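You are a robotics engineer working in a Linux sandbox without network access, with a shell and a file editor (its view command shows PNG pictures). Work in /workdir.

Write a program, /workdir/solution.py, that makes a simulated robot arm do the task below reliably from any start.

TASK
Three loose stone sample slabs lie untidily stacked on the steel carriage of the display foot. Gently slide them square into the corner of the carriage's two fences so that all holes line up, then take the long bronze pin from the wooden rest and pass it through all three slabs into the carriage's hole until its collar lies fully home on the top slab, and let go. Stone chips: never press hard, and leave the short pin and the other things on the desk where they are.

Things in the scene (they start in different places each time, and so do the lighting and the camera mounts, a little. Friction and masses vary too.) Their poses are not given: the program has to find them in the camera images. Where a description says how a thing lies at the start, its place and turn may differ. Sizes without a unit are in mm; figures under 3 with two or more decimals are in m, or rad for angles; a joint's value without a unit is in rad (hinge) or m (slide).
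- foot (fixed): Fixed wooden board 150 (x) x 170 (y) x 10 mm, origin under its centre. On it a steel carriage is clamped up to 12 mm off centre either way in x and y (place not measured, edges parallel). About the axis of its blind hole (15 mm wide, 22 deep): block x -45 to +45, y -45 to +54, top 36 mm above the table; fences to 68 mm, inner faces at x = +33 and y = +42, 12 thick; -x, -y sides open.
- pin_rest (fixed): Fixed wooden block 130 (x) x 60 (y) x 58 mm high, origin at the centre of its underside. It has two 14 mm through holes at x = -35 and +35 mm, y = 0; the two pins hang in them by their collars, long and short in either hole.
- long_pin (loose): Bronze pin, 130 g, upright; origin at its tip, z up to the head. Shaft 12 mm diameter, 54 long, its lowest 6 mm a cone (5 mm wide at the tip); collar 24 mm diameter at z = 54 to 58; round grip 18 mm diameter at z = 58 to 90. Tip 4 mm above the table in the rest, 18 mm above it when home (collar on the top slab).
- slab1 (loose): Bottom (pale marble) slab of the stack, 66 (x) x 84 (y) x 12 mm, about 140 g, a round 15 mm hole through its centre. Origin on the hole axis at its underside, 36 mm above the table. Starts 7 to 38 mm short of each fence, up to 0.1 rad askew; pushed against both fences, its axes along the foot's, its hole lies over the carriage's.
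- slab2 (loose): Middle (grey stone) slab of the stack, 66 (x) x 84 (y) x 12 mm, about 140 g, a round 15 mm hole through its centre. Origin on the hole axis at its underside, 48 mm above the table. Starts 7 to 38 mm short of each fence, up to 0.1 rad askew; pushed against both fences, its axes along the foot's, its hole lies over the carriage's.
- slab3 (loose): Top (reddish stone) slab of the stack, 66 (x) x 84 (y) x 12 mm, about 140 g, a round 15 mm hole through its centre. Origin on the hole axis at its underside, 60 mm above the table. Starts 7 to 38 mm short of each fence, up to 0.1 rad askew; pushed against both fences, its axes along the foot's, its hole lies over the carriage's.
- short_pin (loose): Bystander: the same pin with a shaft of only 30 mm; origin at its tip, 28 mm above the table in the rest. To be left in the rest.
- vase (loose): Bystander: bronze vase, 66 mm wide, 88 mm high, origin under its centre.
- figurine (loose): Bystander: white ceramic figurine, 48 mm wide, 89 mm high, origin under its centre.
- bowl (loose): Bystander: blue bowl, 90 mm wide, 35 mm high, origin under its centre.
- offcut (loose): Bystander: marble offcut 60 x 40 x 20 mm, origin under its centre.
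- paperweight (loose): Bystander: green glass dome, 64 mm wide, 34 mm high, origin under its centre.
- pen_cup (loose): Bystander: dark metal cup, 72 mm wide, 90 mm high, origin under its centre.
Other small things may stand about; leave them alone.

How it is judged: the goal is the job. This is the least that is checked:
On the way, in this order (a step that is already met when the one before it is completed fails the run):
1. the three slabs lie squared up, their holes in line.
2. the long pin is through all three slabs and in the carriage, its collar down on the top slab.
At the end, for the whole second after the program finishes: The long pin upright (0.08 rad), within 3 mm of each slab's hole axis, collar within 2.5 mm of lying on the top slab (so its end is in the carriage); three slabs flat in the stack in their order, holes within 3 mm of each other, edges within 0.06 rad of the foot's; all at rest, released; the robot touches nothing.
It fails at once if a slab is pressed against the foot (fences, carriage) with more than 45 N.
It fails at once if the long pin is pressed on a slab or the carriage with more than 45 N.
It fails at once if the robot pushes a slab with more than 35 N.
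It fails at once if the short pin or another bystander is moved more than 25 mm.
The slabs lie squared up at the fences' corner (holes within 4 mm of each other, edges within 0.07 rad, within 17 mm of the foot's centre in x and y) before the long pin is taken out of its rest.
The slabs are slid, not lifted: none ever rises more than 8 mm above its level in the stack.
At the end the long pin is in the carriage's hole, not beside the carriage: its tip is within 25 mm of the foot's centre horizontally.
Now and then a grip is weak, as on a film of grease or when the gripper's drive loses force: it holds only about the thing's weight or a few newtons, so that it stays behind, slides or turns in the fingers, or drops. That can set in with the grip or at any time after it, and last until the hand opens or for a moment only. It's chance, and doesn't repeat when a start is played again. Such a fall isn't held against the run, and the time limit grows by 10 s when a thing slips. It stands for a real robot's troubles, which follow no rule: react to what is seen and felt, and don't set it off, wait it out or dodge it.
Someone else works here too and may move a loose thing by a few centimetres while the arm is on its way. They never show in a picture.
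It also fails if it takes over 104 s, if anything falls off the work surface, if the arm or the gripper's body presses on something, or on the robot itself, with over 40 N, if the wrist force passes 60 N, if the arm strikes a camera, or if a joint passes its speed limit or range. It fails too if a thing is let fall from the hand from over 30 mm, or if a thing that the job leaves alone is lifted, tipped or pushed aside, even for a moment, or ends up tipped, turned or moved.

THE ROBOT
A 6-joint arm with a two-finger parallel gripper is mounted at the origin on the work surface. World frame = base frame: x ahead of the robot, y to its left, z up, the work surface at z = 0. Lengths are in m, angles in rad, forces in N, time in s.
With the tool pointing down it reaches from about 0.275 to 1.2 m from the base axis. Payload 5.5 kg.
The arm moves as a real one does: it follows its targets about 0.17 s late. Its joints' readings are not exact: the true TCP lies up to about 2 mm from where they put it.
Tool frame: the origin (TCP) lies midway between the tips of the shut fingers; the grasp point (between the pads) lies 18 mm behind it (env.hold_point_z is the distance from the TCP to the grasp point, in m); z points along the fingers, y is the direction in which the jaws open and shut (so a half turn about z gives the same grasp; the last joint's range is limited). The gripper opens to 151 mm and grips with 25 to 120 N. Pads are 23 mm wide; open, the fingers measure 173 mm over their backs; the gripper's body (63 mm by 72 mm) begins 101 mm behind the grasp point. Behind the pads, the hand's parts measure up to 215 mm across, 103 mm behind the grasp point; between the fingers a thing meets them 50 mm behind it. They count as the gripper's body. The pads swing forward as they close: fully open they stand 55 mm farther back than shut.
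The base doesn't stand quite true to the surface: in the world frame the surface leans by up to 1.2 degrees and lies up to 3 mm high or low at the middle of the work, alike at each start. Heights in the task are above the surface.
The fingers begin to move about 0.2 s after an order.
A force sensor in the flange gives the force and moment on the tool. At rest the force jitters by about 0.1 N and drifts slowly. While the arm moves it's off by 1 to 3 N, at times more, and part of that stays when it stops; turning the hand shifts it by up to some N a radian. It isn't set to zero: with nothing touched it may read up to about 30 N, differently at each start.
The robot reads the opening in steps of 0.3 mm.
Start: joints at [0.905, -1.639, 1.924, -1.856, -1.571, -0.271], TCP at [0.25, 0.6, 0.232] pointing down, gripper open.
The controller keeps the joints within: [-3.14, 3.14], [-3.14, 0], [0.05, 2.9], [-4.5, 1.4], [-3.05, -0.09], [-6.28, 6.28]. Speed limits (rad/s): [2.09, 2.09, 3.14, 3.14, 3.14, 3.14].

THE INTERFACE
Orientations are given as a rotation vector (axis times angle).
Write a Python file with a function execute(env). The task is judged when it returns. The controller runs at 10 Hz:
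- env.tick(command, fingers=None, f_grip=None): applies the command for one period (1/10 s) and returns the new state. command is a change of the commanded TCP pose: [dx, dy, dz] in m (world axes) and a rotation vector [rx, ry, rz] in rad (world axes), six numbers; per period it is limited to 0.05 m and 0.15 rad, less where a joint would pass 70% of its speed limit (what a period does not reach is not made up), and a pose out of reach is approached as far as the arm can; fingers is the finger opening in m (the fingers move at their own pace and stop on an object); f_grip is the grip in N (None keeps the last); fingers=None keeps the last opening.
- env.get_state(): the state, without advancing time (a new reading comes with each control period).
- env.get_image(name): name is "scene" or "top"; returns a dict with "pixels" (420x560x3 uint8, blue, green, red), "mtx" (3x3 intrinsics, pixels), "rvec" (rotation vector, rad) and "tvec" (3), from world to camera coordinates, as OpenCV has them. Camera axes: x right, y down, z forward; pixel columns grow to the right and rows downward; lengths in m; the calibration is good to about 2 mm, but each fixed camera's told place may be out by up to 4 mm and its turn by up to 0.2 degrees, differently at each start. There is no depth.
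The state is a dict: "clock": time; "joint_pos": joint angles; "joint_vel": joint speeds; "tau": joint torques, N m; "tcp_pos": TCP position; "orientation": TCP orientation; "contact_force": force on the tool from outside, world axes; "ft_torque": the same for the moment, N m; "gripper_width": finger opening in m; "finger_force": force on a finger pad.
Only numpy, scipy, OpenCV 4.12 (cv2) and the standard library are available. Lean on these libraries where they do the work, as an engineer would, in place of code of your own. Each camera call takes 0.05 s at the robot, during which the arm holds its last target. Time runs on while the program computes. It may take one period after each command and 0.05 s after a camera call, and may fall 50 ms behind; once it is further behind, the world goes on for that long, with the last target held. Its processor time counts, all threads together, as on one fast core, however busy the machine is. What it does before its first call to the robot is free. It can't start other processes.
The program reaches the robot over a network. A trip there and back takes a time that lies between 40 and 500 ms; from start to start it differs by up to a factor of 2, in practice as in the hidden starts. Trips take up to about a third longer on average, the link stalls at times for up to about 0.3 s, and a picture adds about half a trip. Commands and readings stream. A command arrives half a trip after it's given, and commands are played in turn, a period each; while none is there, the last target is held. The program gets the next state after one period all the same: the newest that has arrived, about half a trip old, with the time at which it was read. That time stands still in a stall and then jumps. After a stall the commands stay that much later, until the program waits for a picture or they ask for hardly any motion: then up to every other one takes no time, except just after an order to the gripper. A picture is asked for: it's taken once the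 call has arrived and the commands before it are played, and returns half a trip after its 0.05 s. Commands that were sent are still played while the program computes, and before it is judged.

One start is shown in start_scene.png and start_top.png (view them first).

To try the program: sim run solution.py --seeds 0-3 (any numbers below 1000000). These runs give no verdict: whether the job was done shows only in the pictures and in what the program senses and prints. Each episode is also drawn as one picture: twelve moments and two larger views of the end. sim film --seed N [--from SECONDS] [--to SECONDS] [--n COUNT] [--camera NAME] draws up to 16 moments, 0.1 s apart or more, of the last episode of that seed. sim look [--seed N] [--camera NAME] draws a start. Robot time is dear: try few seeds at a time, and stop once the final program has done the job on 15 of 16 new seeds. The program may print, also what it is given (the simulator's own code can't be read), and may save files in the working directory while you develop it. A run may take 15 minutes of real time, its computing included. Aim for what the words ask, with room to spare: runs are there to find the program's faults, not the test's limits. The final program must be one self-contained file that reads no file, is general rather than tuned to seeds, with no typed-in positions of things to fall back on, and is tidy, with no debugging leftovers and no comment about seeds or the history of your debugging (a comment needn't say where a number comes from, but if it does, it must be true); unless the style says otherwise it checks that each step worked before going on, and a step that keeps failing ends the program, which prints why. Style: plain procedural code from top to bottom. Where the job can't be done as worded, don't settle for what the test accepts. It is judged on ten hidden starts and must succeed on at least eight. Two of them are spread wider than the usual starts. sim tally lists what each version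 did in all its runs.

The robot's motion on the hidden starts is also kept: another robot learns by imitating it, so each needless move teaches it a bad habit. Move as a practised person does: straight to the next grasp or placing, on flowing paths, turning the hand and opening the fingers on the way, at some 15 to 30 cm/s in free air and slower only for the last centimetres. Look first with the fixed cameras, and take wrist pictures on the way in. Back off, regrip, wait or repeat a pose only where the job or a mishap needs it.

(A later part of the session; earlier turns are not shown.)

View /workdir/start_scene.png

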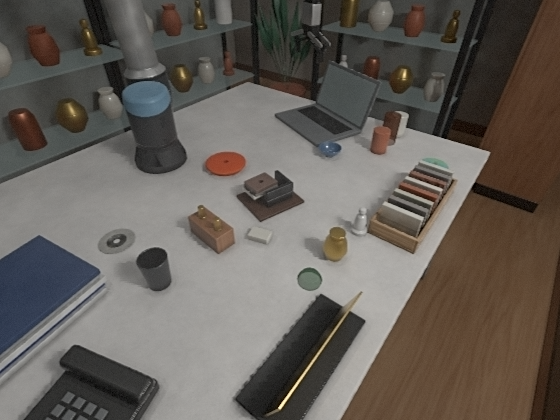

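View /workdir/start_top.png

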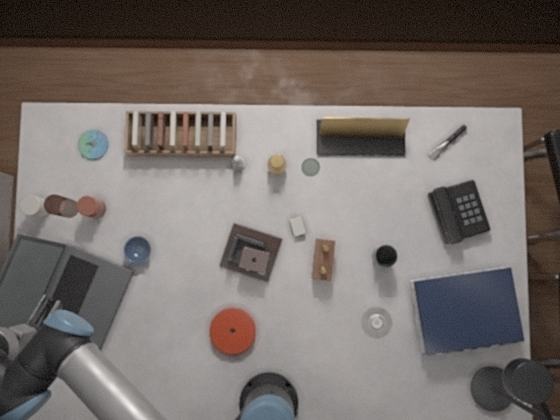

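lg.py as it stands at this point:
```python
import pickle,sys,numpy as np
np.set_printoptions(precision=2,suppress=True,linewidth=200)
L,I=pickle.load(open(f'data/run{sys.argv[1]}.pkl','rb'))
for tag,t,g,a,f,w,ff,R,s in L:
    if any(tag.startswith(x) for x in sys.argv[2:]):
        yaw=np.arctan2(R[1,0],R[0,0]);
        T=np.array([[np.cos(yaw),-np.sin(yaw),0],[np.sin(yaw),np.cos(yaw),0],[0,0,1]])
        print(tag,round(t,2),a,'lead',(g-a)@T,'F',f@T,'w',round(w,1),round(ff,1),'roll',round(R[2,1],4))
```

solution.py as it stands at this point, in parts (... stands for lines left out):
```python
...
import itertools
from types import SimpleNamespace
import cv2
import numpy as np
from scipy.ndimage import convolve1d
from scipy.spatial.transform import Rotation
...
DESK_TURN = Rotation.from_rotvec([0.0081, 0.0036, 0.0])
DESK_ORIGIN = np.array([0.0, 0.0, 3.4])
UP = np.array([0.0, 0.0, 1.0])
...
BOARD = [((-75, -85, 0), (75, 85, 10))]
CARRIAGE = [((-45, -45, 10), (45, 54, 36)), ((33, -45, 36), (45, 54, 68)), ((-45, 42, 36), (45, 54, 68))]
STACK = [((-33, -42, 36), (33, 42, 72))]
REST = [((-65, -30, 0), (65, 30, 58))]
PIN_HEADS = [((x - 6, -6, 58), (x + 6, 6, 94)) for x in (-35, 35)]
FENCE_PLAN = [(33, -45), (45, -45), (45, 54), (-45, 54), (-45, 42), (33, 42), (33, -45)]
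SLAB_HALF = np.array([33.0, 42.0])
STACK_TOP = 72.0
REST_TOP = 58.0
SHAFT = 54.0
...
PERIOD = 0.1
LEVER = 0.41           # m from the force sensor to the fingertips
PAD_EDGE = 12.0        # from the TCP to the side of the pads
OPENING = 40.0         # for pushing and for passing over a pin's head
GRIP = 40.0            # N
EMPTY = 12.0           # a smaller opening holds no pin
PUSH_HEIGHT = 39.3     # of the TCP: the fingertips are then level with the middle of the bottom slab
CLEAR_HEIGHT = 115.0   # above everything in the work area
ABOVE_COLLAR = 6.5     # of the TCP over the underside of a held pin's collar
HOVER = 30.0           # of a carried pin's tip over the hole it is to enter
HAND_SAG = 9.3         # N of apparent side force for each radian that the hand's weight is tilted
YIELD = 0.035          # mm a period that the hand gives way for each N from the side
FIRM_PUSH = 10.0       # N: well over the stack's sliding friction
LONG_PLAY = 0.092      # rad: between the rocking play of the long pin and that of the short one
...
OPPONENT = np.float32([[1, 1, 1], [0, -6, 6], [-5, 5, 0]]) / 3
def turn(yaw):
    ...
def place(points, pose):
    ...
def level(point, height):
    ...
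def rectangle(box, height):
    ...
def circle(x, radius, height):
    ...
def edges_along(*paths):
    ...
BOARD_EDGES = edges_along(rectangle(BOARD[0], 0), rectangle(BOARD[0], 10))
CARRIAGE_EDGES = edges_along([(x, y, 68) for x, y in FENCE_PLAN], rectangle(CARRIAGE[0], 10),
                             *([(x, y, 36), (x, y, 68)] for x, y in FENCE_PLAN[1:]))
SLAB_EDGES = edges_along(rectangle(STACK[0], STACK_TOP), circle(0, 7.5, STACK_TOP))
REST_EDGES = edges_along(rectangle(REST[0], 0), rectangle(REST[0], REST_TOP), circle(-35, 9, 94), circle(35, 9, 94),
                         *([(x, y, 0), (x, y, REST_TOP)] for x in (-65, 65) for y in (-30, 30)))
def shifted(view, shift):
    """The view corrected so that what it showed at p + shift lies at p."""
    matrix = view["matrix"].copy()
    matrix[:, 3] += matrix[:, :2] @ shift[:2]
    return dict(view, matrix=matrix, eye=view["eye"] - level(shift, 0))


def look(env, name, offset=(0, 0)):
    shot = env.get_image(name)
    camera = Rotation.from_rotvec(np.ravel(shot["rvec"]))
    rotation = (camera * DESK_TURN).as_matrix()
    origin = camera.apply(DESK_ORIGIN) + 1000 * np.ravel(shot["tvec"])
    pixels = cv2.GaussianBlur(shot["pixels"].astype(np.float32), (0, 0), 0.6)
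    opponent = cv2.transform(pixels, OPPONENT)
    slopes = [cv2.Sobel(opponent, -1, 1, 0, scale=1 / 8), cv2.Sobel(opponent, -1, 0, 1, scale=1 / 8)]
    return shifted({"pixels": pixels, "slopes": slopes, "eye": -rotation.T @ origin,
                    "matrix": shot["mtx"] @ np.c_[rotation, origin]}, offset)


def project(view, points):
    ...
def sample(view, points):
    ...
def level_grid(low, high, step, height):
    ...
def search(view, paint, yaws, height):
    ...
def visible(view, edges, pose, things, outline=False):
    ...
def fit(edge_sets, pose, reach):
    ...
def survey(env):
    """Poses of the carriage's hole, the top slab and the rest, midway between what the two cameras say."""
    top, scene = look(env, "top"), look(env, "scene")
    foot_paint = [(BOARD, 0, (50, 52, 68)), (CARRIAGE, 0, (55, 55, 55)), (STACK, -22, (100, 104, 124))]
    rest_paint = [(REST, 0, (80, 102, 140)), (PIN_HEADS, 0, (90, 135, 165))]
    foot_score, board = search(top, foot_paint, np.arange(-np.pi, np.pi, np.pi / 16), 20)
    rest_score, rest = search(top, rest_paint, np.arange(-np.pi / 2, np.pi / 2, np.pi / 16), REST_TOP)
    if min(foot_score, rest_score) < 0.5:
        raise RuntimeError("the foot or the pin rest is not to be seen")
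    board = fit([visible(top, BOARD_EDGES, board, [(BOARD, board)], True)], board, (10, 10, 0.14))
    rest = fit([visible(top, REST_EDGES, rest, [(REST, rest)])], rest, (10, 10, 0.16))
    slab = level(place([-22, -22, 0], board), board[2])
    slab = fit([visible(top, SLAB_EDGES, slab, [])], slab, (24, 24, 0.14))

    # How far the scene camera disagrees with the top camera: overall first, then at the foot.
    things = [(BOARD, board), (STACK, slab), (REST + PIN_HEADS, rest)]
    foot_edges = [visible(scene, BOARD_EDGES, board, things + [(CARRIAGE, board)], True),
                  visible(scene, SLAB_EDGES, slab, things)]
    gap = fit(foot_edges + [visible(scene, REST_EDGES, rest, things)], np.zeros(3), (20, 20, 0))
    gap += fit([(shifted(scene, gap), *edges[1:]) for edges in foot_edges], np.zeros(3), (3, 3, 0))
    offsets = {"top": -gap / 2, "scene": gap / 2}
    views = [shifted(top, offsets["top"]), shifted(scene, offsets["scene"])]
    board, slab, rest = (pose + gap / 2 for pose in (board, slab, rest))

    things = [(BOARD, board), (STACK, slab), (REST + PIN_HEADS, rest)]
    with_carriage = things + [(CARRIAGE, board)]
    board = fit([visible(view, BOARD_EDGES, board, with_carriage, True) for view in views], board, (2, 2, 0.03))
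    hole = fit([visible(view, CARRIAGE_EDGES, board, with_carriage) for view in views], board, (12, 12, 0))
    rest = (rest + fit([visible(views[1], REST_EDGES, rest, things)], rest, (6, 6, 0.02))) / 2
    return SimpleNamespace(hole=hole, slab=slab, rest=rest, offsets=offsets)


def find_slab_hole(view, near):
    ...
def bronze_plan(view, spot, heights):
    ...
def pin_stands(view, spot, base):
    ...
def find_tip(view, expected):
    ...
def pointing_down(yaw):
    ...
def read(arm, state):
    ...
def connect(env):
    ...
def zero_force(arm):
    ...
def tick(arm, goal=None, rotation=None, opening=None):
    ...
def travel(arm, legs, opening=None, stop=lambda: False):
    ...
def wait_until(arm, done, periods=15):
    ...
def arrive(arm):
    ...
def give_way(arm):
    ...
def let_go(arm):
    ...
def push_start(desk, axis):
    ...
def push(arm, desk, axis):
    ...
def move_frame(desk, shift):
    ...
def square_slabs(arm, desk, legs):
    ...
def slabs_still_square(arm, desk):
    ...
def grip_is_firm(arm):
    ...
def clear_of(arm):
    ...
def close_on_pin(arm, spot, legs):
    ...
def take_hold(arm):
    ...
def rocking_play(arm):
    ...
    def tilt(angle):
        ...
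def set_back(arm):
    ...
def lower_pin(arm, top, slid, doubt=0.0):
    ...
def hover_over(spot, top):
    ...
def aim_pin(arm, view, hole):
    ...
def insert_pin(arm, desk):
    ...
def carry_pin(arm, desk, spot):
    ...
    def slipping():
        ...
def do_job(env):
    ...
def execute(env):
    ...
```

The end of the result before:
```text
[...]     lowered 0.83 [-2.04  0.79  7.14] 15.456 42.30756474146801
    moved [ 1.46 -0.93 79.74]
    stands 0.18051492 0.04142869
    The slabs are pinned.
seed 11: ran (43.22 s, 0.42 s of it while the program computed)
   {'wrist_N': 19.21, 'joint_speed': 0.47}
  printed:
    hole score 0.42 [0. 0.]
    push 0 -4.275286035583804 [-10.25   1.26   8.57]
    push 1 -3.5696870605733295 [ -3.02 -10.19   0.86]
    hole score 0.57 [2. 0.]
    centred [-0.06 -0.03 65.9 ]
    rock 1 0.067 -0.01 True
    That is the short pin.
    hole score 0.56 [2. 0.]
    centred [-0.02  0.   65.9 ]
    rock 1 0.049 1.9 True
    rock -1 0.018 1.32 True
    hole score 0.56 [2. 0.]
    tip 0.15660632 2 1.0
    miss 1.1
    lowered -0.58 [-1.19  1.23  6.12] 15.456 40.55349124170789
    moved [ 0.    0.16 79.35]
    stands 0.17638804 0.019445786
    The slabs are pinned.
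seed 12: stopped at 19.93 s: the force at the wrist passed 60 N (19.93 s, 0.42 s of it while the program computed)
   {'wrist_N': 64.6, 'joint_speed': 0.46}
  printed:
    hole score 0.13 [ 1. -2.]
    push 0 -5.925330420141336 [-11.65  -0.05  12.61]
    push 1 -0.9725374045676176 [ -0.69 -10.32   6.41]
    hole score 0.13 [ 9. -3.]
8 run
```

```bash
cd /workdir; python3 lg.py 8 push | awk '$2<20'| cut -d' ' -f2-; echo; python3 lg.py 10 push | cut -d' ' -f2- | awk 'NR%2==0'; python3 lg.py 8 lower | awk '$2<40' | tail -12; ls -t pics | head; cat > q2.py <<'E'
import pickle,sys
from solution import *
np.set_printoptions(precision=2,suppress=True)
class E:
    def __init__(s,im):s.im=im
    def get_image(s,n):return s.im[n]
O=[]
for s in sys.argv[1:]:
    I=pickle.load(open(f'data/s{s}.pkl','rb'));e=E({n:I[n][0] for n in('top','scene')});d=survey(e);print(d,(d.hole-d.slab)@turn(d.hole[2]))
    r=[]
    for n in('top','scene'):
        v=look(e,n,d.offsets[n]);c=project(v,level(d.hole,40)).astype(int);h=36;K=8
        im=cv2.resize(e.im[n]['pixels'][c[1]-h:c[1]+h,c[0]-h:c[0]+h],None,fx=K,fy=K,interpolation=cv2.INTER_CUBIC);im=(255*(im/255)**.6).astype(np.uint8)
        for q in project(v,visible(v,CARRIAGE_EDGES,d.hole,[(CARRIAGE,d.hole)])[1]):cv2.circle(im,tuple(((q-c+h+.5)*K).astype(int)),1,(0,255,0))
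        r.append(im)
    O.append(np.vstack(r))
cv2.imwrite('z.png',np.hstack(O))
E
python3 q2.py 12 8 10
```

View /workdir/z.png

```text
5.79 [ 533.01 -227.64   42.84] lead [ 5.05 -0.02 -3.54] F [0.   0.01 0.88] w 40.0 0.0 roll -0.0002
5.89 [ 533.4  -227.49   40.66] lead [ 9.63 -0.05 -1.36] F [-0.21 -0.01  1.23] w 40.0 0.0 roll -0.0002
5.99 [ 535.8  -226.72   39.77] lead [11.83 -0.01 -0.47] F [-0.13 -0.01  1.14] w 40.0 0.0 roll -0.0002
6.09 [ 539.65 -225.54   39.51] lead [ 9.19  0.09 -0.21] F [-0.05 -0.    1.3 ] w 40.0 0.0 roll 0.0
6.19 [ 543.45 -224.36   39.36] lead [ 7.43  0.17 -0.06] F [-3.55 -0.03  3.44] w 40.0 2.0 roll 0.0002
6.29 [ 546.25 -223.44   39.34] lead [ 6.67  0.19 -0.04] F [-4.51 -0.    4.68] w 40.0 2.4 roll 0.0002
6.39 [ 548.54 -222.71   39.36] lead [ 5.88  0.22 -0.06] F [-4.71  0.    5.01] w 40.0 2.5 roll 0.0003
6.49 [ 550.67 -221.97   39.36] lead [ 4.95  0.2  -0.06] F [-4.76  0.01  5.01] w 40.0 2.5 roll 0.0003
6.59 [ 552.45 -221.38   39.35] lead [ 4.32  0.2  -0.05] F [-4.83  0.05  4.82] w 40.0 2.6 roll 0.0003
6.69 [ 553.97 -220.88   39.31] lead [ 3.75  0.21 -0.01] F [-4.74 -0.    4.55] w 40.0 2.5 roll 0.0003
6.79 [ 555.28 -220.51   39.38] lead [ 3.27  0.28 -0.08] F [-5.87 -0.52  5.28] w 40.0 3.1 roll 0.0005
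6.89 [ 556.37 -220.13   39.37] lead [ 2.86  0.26 -0.07] F [-5.54 -0.63  5.07] w 40.0 2.9 roll 0.0005
6.99 [ 557.33 -219.83   39.33] lead [ 2.5   0.27 -0.03] F [-5.49 -0.63  4.86] w 40.0 2.9 roll 0.0004
7.09 [ 558.11 -219.55   39.33] lead [ 2.21  0.26 -0.03] F [-5.55 -0.57  4.88] w 40.0 2.9 roll 0.0005
7.19 [ 558.82 -219.36   39.37] lead [ 1.94  0.31 -0.07] F [-5.51 -0.63  4.69] w 40.0 2.9 roll 0.0005
7.29 [ 559.42 -219.09   39.32] lead [ 1.69  0.24 -0.02] F [-5.56 -0.57  4.46] w 40.0 3.0 roll 0.0004
7.39 [ 559.89 -218.97   39.33] lead [ 1.72  0.28 -0.03] F [-5.58 -0.58  5.03] w 40.0 2.9 roll 0.0004
7.49 [ 560.36 -218.8    39.33] lead [ 1.7   0.26 -0.03] F [-5.58 -0.55  5.89] w 40.0 2.9 roll 0.0004
7.59 [ 560.82 -218.66   39.36] lead [ 1.72  0.27 -0.06] F [-5.57 -0.57  5.81] w 40.0 2.9 roll 0.0005
7.69 [ 561.26 -218.52   39.35] lead [ 1.73  0.28 -0.05] F [-6.36 -0.65  6.35] w 40.0 3.4 roll 0.0005
7.79 [ 561.56 -218.5    39.34] lead [ 1.91  0.36 -0.04] F [-9.29 -0.51  8.37] w 40.0 4.9 roll 0.0006
7.89 [ 561.83 -218.45   39.35] lead [ 1.93  0.39 -0.05] F [-12.11  -0.25  10.7 ] w 40.0 6.4 roll 0.0007
7.99 [ 562.14 -218.37   39.38] lead [-1.82  0.42 -0.08] F [-14.26  -0.03  12.25] w 40.0 7.6 roll 0.0008
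10.69 [ 624.25 -276.14   42.68] lead [ 4.9  -0.19 -3.38] F [0.02 0.04 0.13] w 40.0 0.0 roll -0.0002
10.79 [ 624.18 -275.8    40.6 ] lead [ 9.56 -0.26 -1.3 ] F [-0.18 -0.    0.13] w 40.0 0.0 roll -0.0001
10.89 [ 623.44 -273.42   39.74] lead [12.07 -0.31 -0.44] F [-0.1  -0.01 -0.3 ] w 40.0 0.0 roll -0.0001
10.99 [ 622.33 -269.64   39.45] lead [11.49 -0.22 -0.15] F [-0.05  0.02  0.48] w 40.0 0.0 roll 0.0
11.09 [ 620.99 -265.33   39.35] lead [ 9.15 -0.17 -0.05] F [ 0.1  -0.01 -0.42] w 40.0 0.0 roll 0.0
11.19 [ 619.81 -261.55   39.27] lead [ 7.66 -0.14  0.03] F [ 0.13 -0.03 -0.33] w 40.0 0.0 roll 0.0
11.29 [ 618.89 -258.63   39.31] lead [ 6.78 -0.13 -0.01] F [ 0.04 -0.01 -0.02] w 40.0 0.0 roll 0.0
11.39 [ 618.22 -256.25   39.41] lead [ 6.   -0.04 -0.11] F [-0.68 -0.31 -0.9 ] w 40.0 0.4 roll 0.0001
11.49 [ 617.49 -253.98   39.32] lead [ 4.98 -0.05 -0.02] F [-0.86 -0.01 -0.5 ] w 40.0 0.5 roll 0.0001
11.59 [ 617.   -252.31   39.47] lead [ 4.54 -0.01 -0.17] F [-3.25  0.57  0.27] w 40.0 1.7 roll 0.0001
11.69 [ 616.47 -250.86   39.52] lead [ 3.96 -0.07 -0.22] F [-3.38  0.94 -0.13] w 40.0 1.8 roll 0.0001
11.79 [ 616.04 -249.58   39.52] lead [ 3.45 -0.08 -0.22] F [-3.69  1.35  0.57] w 40.0 2.0 roll 0.0
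11.89 [ 615.69 -248.44   39.51] lead [ 3.01 -0.08 -0.21] F [-3.77  1.32  0.25] w 40.0 2.0 roll 0.0
11.99 [ 615.42 -247.5    39.52] lead [ 2.68 -0.05 -0.22] F [-3.63  1.21 -0.  ] w 40.0 1.9 roll 0.0001
12.09 [ 615.15 -246.69   39.5 ] lead [ 2.36 -0.05 -0.2 ] F [-3.55  1.13 -0.4 ] w 40.0 1.9 roll 0.0
12.19 [ 614.92 -246.01   39.52] lead [ 2.12 -0.07 -0.22] F [-3.38  0.97 -0.38] w 40.0 1.8 roll 0.0
12.29 [ 614.74 -245.4    39.53] lead [ 1.88 -0.05 -0.23] F [-3.63  1.19  0.22] w 40.0 1.9 roll 0.0
12.39 [ 614.59 -244.88   39.49] lead [ 1.69 -0.04 -0.19] F [-3.49  1.07  0.21] w 40.0 1.8 roll 0.0
12.49 [ 614.45 -244.46   39.52] lead [ 1.75 -0.05 -0.22] F [-3.62  1.17  0.34] w 40.0 1.9 roll 0.0
12.59 [ 614.31 -244.08   39.5 ] lead [ 1.8  -0.06 -0.2 ] F [-3.5   1.04  0.24] w 40.0 1.9 roll 0.0
12.69 [ 614.22 -243.67   39.54] lead [ 1.78 -0.03 -0.24] F [-3.3   0.95  0.3 ] w 40.0 1.8 roll 0.0
12.79 [ 614.07 -243.17   39.5 ] lead [ 1.68 -0.02 -0.2 ] F [-3.52  1.07  0.26] w 40.0 1.9 roll 0.0
12.89 [ 613.92 -242.77   39.49] lead [ 1.77 -0.05 -0.19] F [-3.41  0.97 -0.1 ] w 40.0 1.8 roll 0.0001
12.99 [ 613.8  -242.38   39.49] lead [ 1.79 -0.05 -0.19] F [-3.41  0.96 -0.45] w 40.0 1.8 roll 0.0
13.09 [ 613.67 -241.92   39.5 ] lead [ 1.73 -0.04 -0.2 ] F [-3.47  1.04 -0.48] w 40.0 1.9 roll 0.0
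13.19 [ 613.5  -241.48   39.48] lead [ 1.72 -0.06 -0.18] F [-3.48  0.93 -0.47] w 40.0 1.9 roll 0.0
13.29 [ 613.37 -241.1    39.48] lead [ 1.8  -0.08 -0.18] F [-3.47  1.09 -0.48] w 40.0 1.9 roll -0.0
13.39 [ 613.24 -240.62   39.47] lead [ 1.71 -0.05 -0.17] F [-3.39  0.96 -0.48] w 40.0 1.8 roll 0.0
13.49 [ 613.14 -240.21   39.47] lead [ 1.78 -0.03 -0.17] F [-3.1   0.88 -0.75] w 40.0 1.6 roll 0.0
13.59 [ 612.95 -239.75   39.46] lead [ 1.71 -0.07 -0.16] F [-3.19  0.97  0.09] w 40.0 1.7 roll 0.0
13.69 [ 612.87 -239.38   39.52] lead [ 1.83 -0.05 -0.22] F [-3.23  0.97 -0.24] w 40.0 1.7 roll 0.0001
13.79 [ 612.73 -238.95   39.51] lead [ 1.74 -0.04 -0.21] F [-3.29  1.06 -0.08] w 40.0 1.7 roll 0.0001
13.89 [ 612.6  -238.49   39.51] lead [ 1.72 -0.03 -0.21] F [-3.3   1.08 -0.23] w 40.0 1.8 roll 0.0
13.99 [ 612.48 -238.04   39.49] lead [ 1.74 -0.01 -0.19] F [-3.31  1.11 -0.51] w 40.0 1.8 roll 0.0001
14.09 [ 612.29 -237.61   39.46] lead [ 1.73 -0.06 -0.16] F [-3.33  1.13 -0.52] w 40.0 1.8 roll -0.0
14.19 [ 612.2  -237.24   39.51] lead [ 1.83 -0.04 -0.21] F [-3.35  1.17 -0.27] w 40.0 1.8 roll 0.0
14.29 [ 612.12 -236.93   39.58] lead [ 1.88 -0.03 -0.28] F [-4.96  1.43 -0.25] w 40.0 2.6 roll 0.0001
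14.39 [ 612.01 -236.69   39.66] lead [ 1.93 -0.06 -0.36] F [-6.3   1.73 -0.43] w 40.0 3.3 roll 0.0
14.49 [ 611.94 -236.39   39.66] lead [ 1.9  -0.04 -0.36] F [-7.49  2.08 -0.23] w 40.0 4.0 roll -0.0
14.59 [ 611.86 -236.23   39.78] lead [ 2.03 -0.04 -0.48] F [-8.53  2.49 -0.16] w 40.0 4.5 roll -0.0
14.69 [ 611.83 -236.08   39.87] lead [ 2.04  0.01 -0.57] F [-9.33  2.94 -0.35] w 40.0 4.9 roll 0.0
14.79 [ 611.73 -235.93   39.9 ] lead [ 2.03  0.01 -0.6 ] F [-10.1    3.31  -0.62] w 40.0 5.3 roll -0.0
14.89 [ 611.66 -235.8    39.94] lead [-1.64 -0.02 -0.64] F [-10.71   3.56  -0.75] w 40.0 5.6 roll -0.0

5.82 [ 562.87 -200.6    40.6 ] lead [ 9.56 -0.08 -1.3 ] F [-0.15  0.01 -0.16] w 40.0 0.0 roll -0.0001
6.02 [ 569.4  -202.71   39.55] lead [11.12 -0.04 -0.25] F [ 0.    0.04 -0.24] w 40.0 0.0 roll 0.0
6.22 [ 577.2  -205.29   39.33] lead [ 7.64  0.08 -0.03] F [-3.2  -1.3   1.54] w 40.0 1.9 roll 0.0002
6.42 [ 582.49 -206.88   39.24] lead [ 5.75 -0.    0.06] F [-4.53 -0.11  3.57] w 40.0 2.5 roll 0.0001
6.62 [ 586.43 -208.11   39.23] lead [ 4.32 -0.01  0.07] F [-4.88 -0.08  4.63] w 40.0 2.6 roll 0.0001
6.82 [ 589.29 -209.01   39.21] lead [ 3.24 -0.02  0.09] F [-4.97 -0.02  4.45] w 40.0 2.7 roll 0.0001
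7.02 [ 591.4  -209.71   39.26] lead [2.43 0.01 0.04] F [-4.9  -0.04  4.36] w 40.0 2.7 roll 0.0001
7.22 [ 592.93 -210.21   39.3 ] lead [ 1.88  0.03 -0.  ] F [-5.03 -0.    3.84] w 40.0 2.7 roll 0.0001
7.42 [ 594.03 -210.52   39.26] lead [ 1.63 -0.01  0.04] F [-5.09 -0.03  5.1 ] w 40.0 2.7 roll 0.0001
7.62 [ 594.9  -210.81   39.23] lead [1.77 0.01 0.07] F [-6.43 -0.16  6.07] w 40.0 3.5 roll 0.0001
7.82 [ 595.79 -211.07   39.18] lead [ 1.73 -0.01  0.12] F [-6.37 -0.24  5.61] w 40.0 3.4 roll 0.0001
8.02 [ 596.67 -211.41   39.21] lead [1.78 0.04 0.09] F [-6.47 -0.34  5.86] w 40.0 3.5 roll 0.0002
8.22 [ 597.52 -211.65   39.19] lead [1.77 0.02 0.11] F [-7.57 -0.45  6.97] w 40.0 4.2 roll 0.0002
8.42 [ 598.2  -211.91   39.16] lead [-1.9   0.06  0.14] F [-9.84 -0.57  8.97] w 40.0 5.3 roll 0.0003
11.22 [ 614.47 -295.     40.55] lead [ 9.39 -0.26 -1.25] F [-0.19  0.05 -0.06] w 40.0 0.0 roll -0.0002
11.42 [ 616.74 -288.67   39.5 ] lead [12.68 -0.21 -0.2 ] F [-0.01  0.06  0.49] w 40.0 0.0 roll 0.0
11.62 [ 619.7  -279.81   39.36] lead [ 9.13 -0.17 -0.06] F [0.07 0.03 0.8 ] w 40.0 0.0 roll 0.0
11.82 [ 621.9  -273.51   39.49] lead [ 7.   -0.06 -0.19] F [-3.66  1.03  1.4 ] w 40.0 2.0 roll 0.0002
12.02 [ 623.53 -268.72   39.47] lead [ 5.18 -0.01 -0.17] F [-3.46  0.87  1.44] w 40.0 1.8 roll 0.0001
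12.22 [ 624.71 -265.27   39.5 ] lead [ 3.88  0.03 -0.2 ] F [-3.66  1.07  1.9 ] w 40.0 2.0 roll 0.0002
12.42 [ 625.54 -262.78   39.47] lead [ 2.95  0.04 -0.17] F [-3.94  1.28  2.49] w 40.0 2.1 roll 0.0001
12.62 [ 626.14 -261.01   39.51] lead [ 2.3   0.05 -0.21] F [-3.98  1.33  2.03] w 40.0 2.1 roll 0.0002
12.82 [ 626.56 -259.65   39.49] lead [ 1.77  0.02 -0.19] F [-4.06  1.38  2.26] w 40.0 2.2 roll 0.0001
13.02 [ 626.9  -258.74   39.51] lead [ 1.77  0.05 -0.21] F [-4.19  1.47  2.5 ] w 40.0 2.2 roll 0.0001
13.22 [ 627.16 -257.82   39.48] lead [ 1.76  0.01 -0.18] F [-4.31  1.47  3.05] w 40.0 2.3 roll 0.0001
13.42 [ 627.44 -257.11   39.55] lead [ 1.91  0.05 -0.25] F [-6.55  2.12  3.07] w 40.0 3.5 roll 0.0001
13.62 [ 627.74 -256.41   39.63] lead [ 1.74  0.16 -0.33] F [-7.71  1.93  3.57] w 40.0 4.1 roll 0.0002
13.82 [ 627.98 -255.74   39.62] lead [ 1.81  0.2  -0.32] F [-7.58  1.44  3.45] w 40.0 4.0 roll 0.0003
14.02 [ 628.23 -254.92   39.59] lead [ 1.84  0.17 -0.29] F [-6.12  0.2   2.96] w 40.0 3.3 roll 0.0003
14.22 [ 628.45 -254.58   39.74] lead [ 1.97  0.27 -0.44] F [-10.84   1.75   3.44] w 40.0 5.7 roll 0.0005
lower_pin 38.86 [ 598.27 -184.66  132.36] lead [-0.04 -0.11 -2.37] F [-0.06  0.03  0.52] w 15.5 40.9 roll -0.0002
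lower_pin 38.96 [ 598.28 -184.6   131.28] lead [-0.09 -0.08 -1.93] F [-0.05  0.02  0.61] w 15.5 40.9 roll -0.0001
lower_pin 39.06 [ 598.29 -184.61  130.45] lead [-0.08 -0.08 -2.16] F [-0.08  0.03  1.04] w 15.5 40.9 roll -0.0001
lower_pin 39.16 [ 598.29 -184.65  129.68] lead [-0.05 -0.08 -2.24] F [-0.09  0.05  0.82] w 15.5 40.9 roll -0.0001
lower_pin 39.26 [ 598.32 -184.64  128.84] lead [-0.06 -0.05 -2.15] F [-0.08  0.03  0.22] w 15.5 40.9 roll -0.0001
lower_pin 39.36 [ 598.26 -184.62  127.95] lead [-0.09 -0.1  -2.12] F [-0.03 -0.    0.28] w 15.5 40.9 roll -0.0001
lower_pin 39.46 [ 598.24 -184.65  127.11] lead [-0.07 -0.13 -2.16] F [-0.06  0.01  0.19] w 15.5 40.9 roll -0.0002
lower_pin 39.56 [ 598.32 -184.67  126.3 ] lead [-0.03 -0.06 -2.19] F [-0.15 -0.05  0.02] w 15.5 40.9 roll -0.0001
lower_pin 39.66 [ 598.29 -184.65  125.45] lead [-0.06 -0.08 -2.15] F [-0.15 -0.06  0.15] w 15.5 40.9 roll -0.0001
lower_pin 39.76 [ 598.3  -184.66  124.6 ] lead [-0.06 -0.08 -2.17] F [-0.18 -0.07  0.15] w 15.5 40.9 roll -0.0001
lower_pin 39.86 [ 598.32 -184.66  123.76] lead [-0.06 -0.07 -2.71] F [-0.19 -0.04  0.13] w 15.5 40.9 roll -0.0001
lower_pin 39.96 [ 598.31 -184.65  122.84] lead [-0.07 -0.07 -3.12] F [-0.19 -0.04  0.25] w 15.5 40.9 roll -0.0001
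film_46_12.png
film_46_11.png
film_46_10.png
film_46_9.png
film_46_8.png
film_46_7.png
film_46_6.png
film_46_5.png
film_38_4.png
film_38_3.png
namespace(hole=array([519.72, 187.33,  -0.22]), slab=array([501.85, 183.58,  -0.17]), rest=array([ 515.55, -197.28,   -0.11]), offsets={'top': array([-2.  ,  4.65, -0.  ]), 'scene': array([ 2.  , -4.65,  0.  ])}) [16.58  7.63 -0.05]
namespace(hole=array([ 603.79, -182.57,    0.32]), slab=array([ 595.66, -206.72,    0.24]), rest=array([464.51, 111.42,   0.48]), offsets={'top': array([-2.73,  0.81, -0.  ]), 'scene': array([ 2.73, -0.81,  0.  ])}) [15.37 20.33  0.09]
namespace(hole=array([ 652.35, -201.87,   -0.31]), slab=array([ 625.37, -220.43,   -0.36]), rest=array([551.75,  96.94,   0.42]), offsets={'top': array([-1.2 , -1.08, -0.  ]), 'scene': array([1.2 , 1.08, 0.  ])}) [20.15 25.82  0.05]
```

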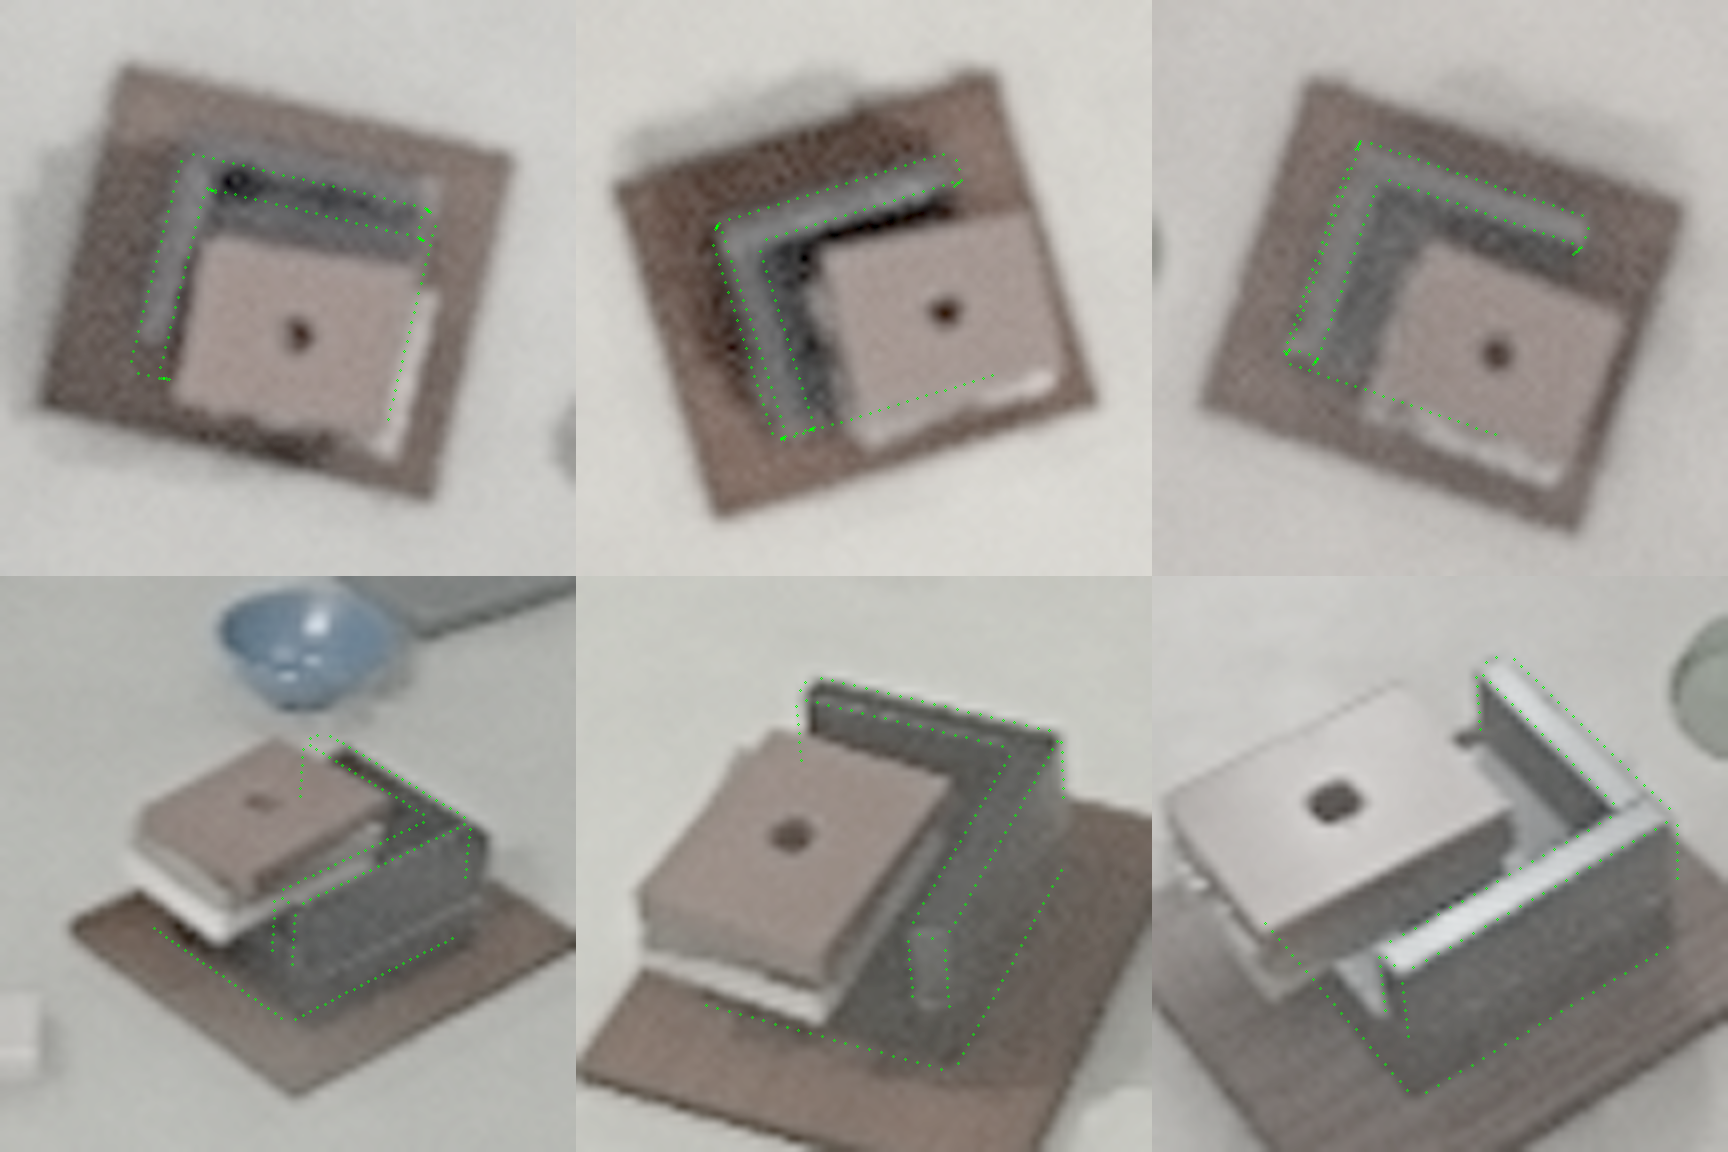

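```bash
cd /workdir; cat > fz.sh <<'E'
#!/bin/bash
# fz.sh out "seed:time:camera:cx:cy ..." 
i=0; for a in $1; do IFS=: read s t c x y <<< "$a"; p=$(sim film --seed $s --from $t --to $t --n 1 --camera $c | awk '{print $2}'); cp $p tmp_$i.png; i=$((i+1)); done
python3 - "$1" <<'P'
import cv2,numpy as np,sys,os
I=[]
for i,a in enumerate(sys.argv[1].split()):
    x,y=map(int,a.split(':')[3:]);im=cv2.imread(f'tmp_{i}.png');os.remove(f'tmp_{i}.png')
    I.append((255*(cv2.resize(im[y-38:y+38,x-38:x+38],(470,470),interpolation=cv2.INTER_CUBIC)/255)**.65).astype(np.uint8))
while len(I)%4:I.append(I[0]*0)
cv2.imwrite('z.png',np.vstack([np.hstack(I[k:k+4]) for k in range(0,len(I),4)]))
P
E
chmod +x fz.sh; python3 - <<'E'
import pickle
from solution import *
class E:
    def __init__(s,im):s.im=im
    def get_image(s,n):return s.im
for s in (8,10):
    L,I=pickle.load(open(f'data/run{s}.pkl','rb'));d=I[2][3]
    for k in(0,1):print(s,I[k][0],project(look(E(I[k][1]),0),level(d['hole'],50))*600/560)
E
python3 lg.py 8 push | awk '$2>50'| cut -d' ' -f2- | awk 'NR%2==0'
```

```text
8 top [342.13086 230.73242]
8 scene [264.50803 259.59955]
10 top [349.38257 208.51375]
10 scene [263.47446 269.8499 ]
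57.31 [ 535.39 -204.44   40.61] lead [ 7.2  -0.07 -1.31] F [-0.15 -0.03 -0.78] w 40.0 0.0 roll -0.0002
57.51 [ 540.08 -202.99   39.47] lead [ 3.81  0.04 -0.17] F [ 0.14 -0.04 -0.83] w 40.0 0.0 roll 0.0
57.71 [ 542.85 -202.05   39.29] lead [3.18 0.02 0.01] F [ 0.04 -0.04  0.27] w 40.0 0.0 roll 0.0
57.91 [ 545.05 -201.3    39.23] lead [2.27 0.01 0.07] F [ 0.07 -0.05 -0.83] w 40.0 0.0 roll -0.0
58.11 [ 546.67 -200.75   39.25] lead [1.67 0.   0.05] F [ 0.08 -0.01 -0.17] w 40.0 0.0 roll -0.0
58.31 [ 547.86 -200.39   39.29] lead [1.62 0.04 0.01] F [ 0.07 -0.04 -0.39] w 40.0 0.0 roll 0.0
58.51 [ 548.94 -200.01   39.22] lead [1.61 0.03 0.08] F [ 0.04 -0.05 -0.16] w 40.0 0.0 roll 0.0
58.71 [ 550.04 -199.59   39.22] lead [ 1.61 -0.03  0.08] F [ 0.04 -0.06 -0.7 ] w 40.0 0.0 roll -0.0001
58.91 [ 551.18 -199.26   39.25] lead [1.62 0.02 0.05] F [ 0.04 -0.   -0.49] w 40.0 0.0 roll 0.0
59.11 [ 552.28 -198.86   39.23] lead [ 1.6  -0.    0.07] F [ 0.03 -0.04 -0.74] w 40.0 0.0 roll -0.0
59.31 [ 553.42 -198.55   39.27] lead [1.64 0.05 0.03] F [ 0.05 -0.05 -0.36] w 40.0 0.0 roll 0.0
59.51 [ 554.35 -198.19   39.25] lead [1.71 0.01 0.05] F [-2.48  0.92  1.9 ] w 40.0 1.4 roll -0.0
59.71 [ 555.18 -197.99   39.2 ] lead [1.8  0.09 0.1 ] F [-6.65  0.62  4.51] w 40.0 3.6 roll 0.0001
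59.91 [ 555.99 -197.68   39.15] lead [1.73 0.05 0.15] F [-7.79  0.32  4.86] w 40.0 4.1 roll 0.0001
60.11 [ 556.76 -197.39   39.12] lead [1.83 0.02 0.18] F [-8.9   0.29  5.93] w 40.0 4.7 roll 0.0001
60.31 [ 557.35 -197.27   39.15] lead [1.89 0.09 0.15] F [-13.     0.99   9.  ] w 40.0 6.9 roll 0.0002
63.11 [ 619.85 -255.21   42.65] lead [ 4.86 -0.2  -3.35] F [ 0.03 -0.02 -0.44] w 40.0 0.0 roll -0.0002
63.31 [ 619.13 -252.7    39.74] lead [ 5.11 -0.15 -0.44] F [-0.03 -0.    0.33] w 40.0 0.0 roll -0.0001
63.51 [ 617.91 -248.69   39.34] lead [ 3.61 -0.09 -0.04] F [ 0.06 -0.   -0.56] w 40.0 0.0 roll -0.0
63.71 [ 617.18 -246.25   39.3 ] lead [ 2.65 -0.04  0.  ] F [ 0.08 -0.02 -0.54] w 40.0 0.0 roll 0.0
63.91 [ 616.57 -244.32   39.25] lead [ 1.9  -0.02  0.05] F [ 0.03 -0.03 -0.65] w 40.0 0.0 roll 0.0
64.11 [ 616.16 -243.02   39.29] lead [ 1.57 -0.03  0.01] F [ 0.02  0.01 -0.47] w 40.0 0.0 roll 0.0
64.31 [ 615.83 -241.94   39.28] lead [ 1.66 -0.02  0.02] F [ 0.03  0.03 -0.24] w 40.0 0.0 roll 0.0
64.51 [ 615.41 -240.79   39.21] lead [ 1.57 -0.08  0.09] F [ 0.02  0.01 -0.27] w 40.0 0.0 roll -0.0
64.71 [ 615.15 -239.65   39.27] lead [1.59 0.01 0.03] F [ 0.03 -0.01 -0.08] w 40.0 0.0 roll 0.0001
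64.91 [ 614.78 -238.57   39.28] lead [ 1.6  -0.02  0.02] F [0.02 0.03 0.36] w 40.0 0.0 roll 0.0001
65.11 [ 614.43 -237.47   39.33] lead [ 1.67 -0.02 -0.03] F [0.04 0.02 0.22] w 40.0 0.0 roll 0.0001
65.31 [ 614.02 -236.31   39.22] lead [ 1.58 -0.07  0.08] F [ 0.   -0.02  0.06] w 40.0 0.0 roll 0.0
65.51 [ 613.73 -235.25   39.28] lead [ 1.66 -0.03  0.02] F [-0.51 -0.12  0.09] w 40.0 0.3 roll 0.0
65.71 [ 613.5  -234.35   39.4 ] lead [ 1.79  0.02 -0.1 ] F [-2.7  -0.22 -0.51] w 40.0 1.4 roll 0.0002
65.91 [ 613.25 -233.42   39.46] lead [ 1.7   0.06 -0.16] F [-3.22  0.06 -0.29] w 40.0 1.7 roll 0.0002
66.11 [ 613.07 -232.9    39.63] lead [ 1.96  0.03 -0.33] F [-6.22  1.11 -0.26] w 40.0 3.3 roll 0.0002
66.31 [ 612.83 -232.43   39.75] lead [ 2.01 -0.05 -0.45] F [-8.29  2.39 -0.45] w 40.0 4.4 roll -0.0
66.51 [ 612.67 -232.11   39.84] lead [ 2.05 -0.03 -0.54] F [-10.32   3.26  -0.41] w 40.0 5.4 roll -0.0001
```

```bash
cd /workdir; ./fz.sh "8:7.9:scene:264:255 8:9.6:scene:264:255 8:19:scene:264:255 8:22:top:342:230 10:8.3:scene:263:266 10:10:scene:263:266 10:19:scene:263:266 10:22:top:349:208"
```

View /workdir/z.png

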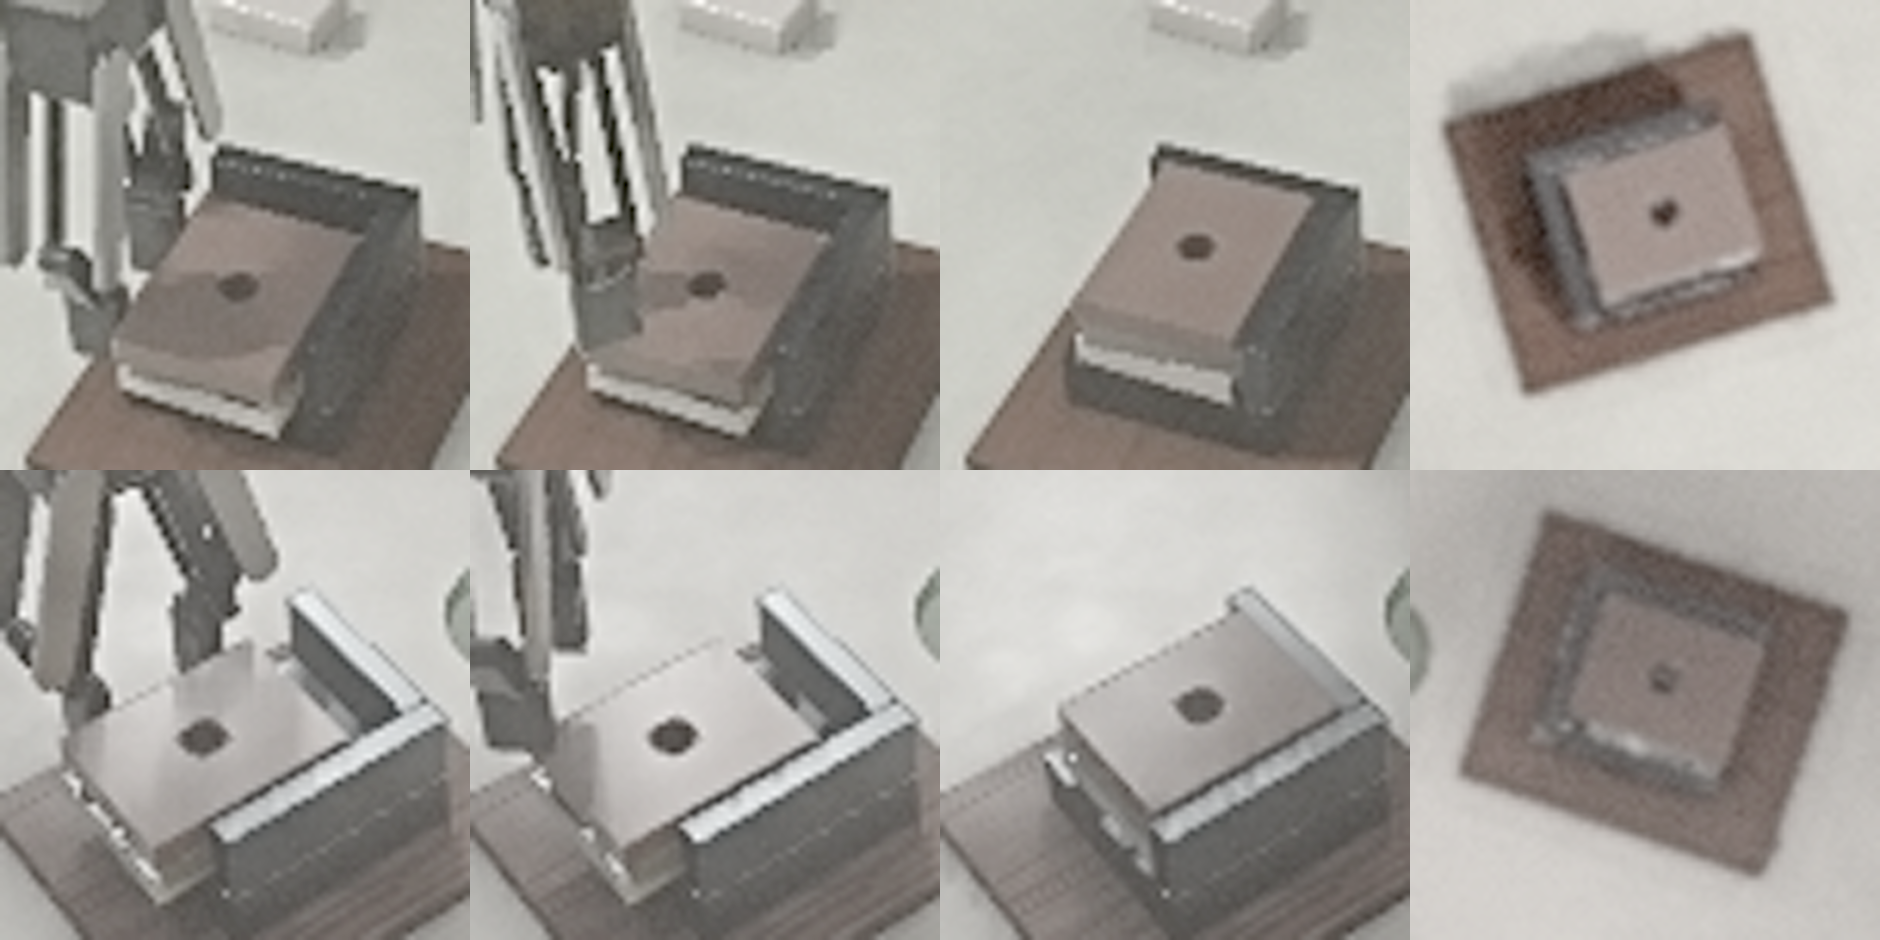

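```bash
cd /workdir; python3 - <<'E'
s=open('solution.py').read()
s=s.replace('''    opponent = cv2.transform(pixels, OPPONENT)
    slopes = [cv2.Sobel(opponent, -1, 1, 0, scale=1 / 8), cv2.Sobel(opponent, -1, 0, 1, scale=1 / 8)]
    return shifted({"pixels": pixels, "slopes": slopes, "eye": -rotation.T @ origin,
                    "matrix": shot["mtx"] @ np.c_[rotation, origin]}, offset)
''','''    return shifted({"pixels": pixels, "slopes": slopes_of(cv2.transform(pixels, OPPONENT)),
                    "eye": -rotation.T @ origin, "matrix": shot["mtx"] @ np.c_[rotation, origin]}, offset)


def hue_only(view):
    """The view with only the steps in hue, which part steel from wood whatever the shadows."""
    hues = cv2.transform(np.log(view["pixels"] + 5), OPPONENT * np.float32([[0], [0], [1]]))
    return dict(view, slopes=slopes_of(HUEGAIN * hues))
''').replace('''def look(env''','''def slopes_of(image):
    return [cv2.Sobel(image, -1, 1, 0, scale=1 / 8), cv2.Sobel(image, -1, 0, 1, scale=1 / 8)]


def look(env''')
s=s.replace('''    hole = fit([visible(view, CARRIAGE_EDGES, board, with_carriage) for view in views], board, (12, 12, 0))
''','''    steel = visible(hue_only(views[0]), CARRIAGE_EDGES, board, with_carriage[1:], True)
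    hole = fit([steel] + [visible(view, CARRIAGE_EDGES, board, with_carriage) for view in views], board, (12, 12, 0))
''')
open('solution.py','w').write(s)
E
cat > t4.py <<'E'
import pickle,solution as S,numpy as np
np.set_printoptions(precision=1,suppress=True,linewidth=220)
T=np.array([(10.7,8.5),(-12,6),(10,1.5),(10.5,3),(6.5,11),(12,3),(-11,-10.5),(0,-5),(-4.7,-1),(-1.8,0),(0.5,2.5),(1.5,-3.7),(8,-12),(11,-4),(1.8,4),(11.5,6),(-9,-12),(-11,-2),(-11,-5.5),(10,8),(-4.7,3),(6,-6),(1,-11.6),(0,-6)])
class E:
    def __init__(s,im):s.im=im
    def get_image(s,n):return s.im[n]
f0=S.fit;C={}
def fit(es,pose,reach):
    r=f0(es,pose,reach)
    if tuple(reach)==(12,12,0):C['a']=(es,pose)
    return r
S.fit=fit
for g in(0,300,800,2000):
    S.HUEGAIN=g;e=[];rng=np.random.default_rng(0)
    for s in range(24):
        I=pickle.load(open(f'data/s{s}.pkl','rb'));S.survey(E({n:I[n][0] for n in('top','scene')}));es,b=C['a'];w=[]
        for k in range(8):
            j=[(S.shifted(v,rng.normal(0,1.2,2)*(k>0)),p,a) for v,p,a in es]
            w.append(np.linalg.norm(((f0(j,b,(12,12,0))-b)@S.turn(b[2]))[:2]-T[s]))
        e.append(w)
    e=np.array(e);print(g,e[:,0],'jittered >6mm:',(e>6).sum(),np.flatnonzero((e>6).any(1)))
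E
python3 t4.py
```

```text
0 [ 0.3  0.8  0.5  0.8  0.7  0.5  1.   0.3  2.8  0.6  0.   0.3 11.7  1.4  1.5  1.   0.5  0.7  0.3  0.8  0.3  0.3  0.3  2.3] jittered >6mm: 10 [12 19 21]
300 [0.2 0.8 0.8 0.8 1.  0.5 1.  0.3 2.5 0.3 0.2 0.3 1.9 1.3 2.  1.1 0.7 0.9 0.2 0.9 0.3 0.6 0.5 2. ] jittered >6mm: 1 [19]
800 [0.2 0.6 1.  0.6 1.4 0.5 1.2 0.5 2.5 0.3 0.2 0.3 1.6 1.3 2.3 1.1 0.9 1.1 0.4 1.1 0.5 0.6 0.5 1.7] jittered >6mm: 0 []
2000 [0.2 0.4 1.  0.6 1.6 0.5 1.2 0.5 2.3 0.3 0.4 0.3 1.3 1.3 2.3 1.2 1.3 1.1 0.3 1.6 0.7 0.8 0.6 1.7] jittered >6mm: 1 [16]
```

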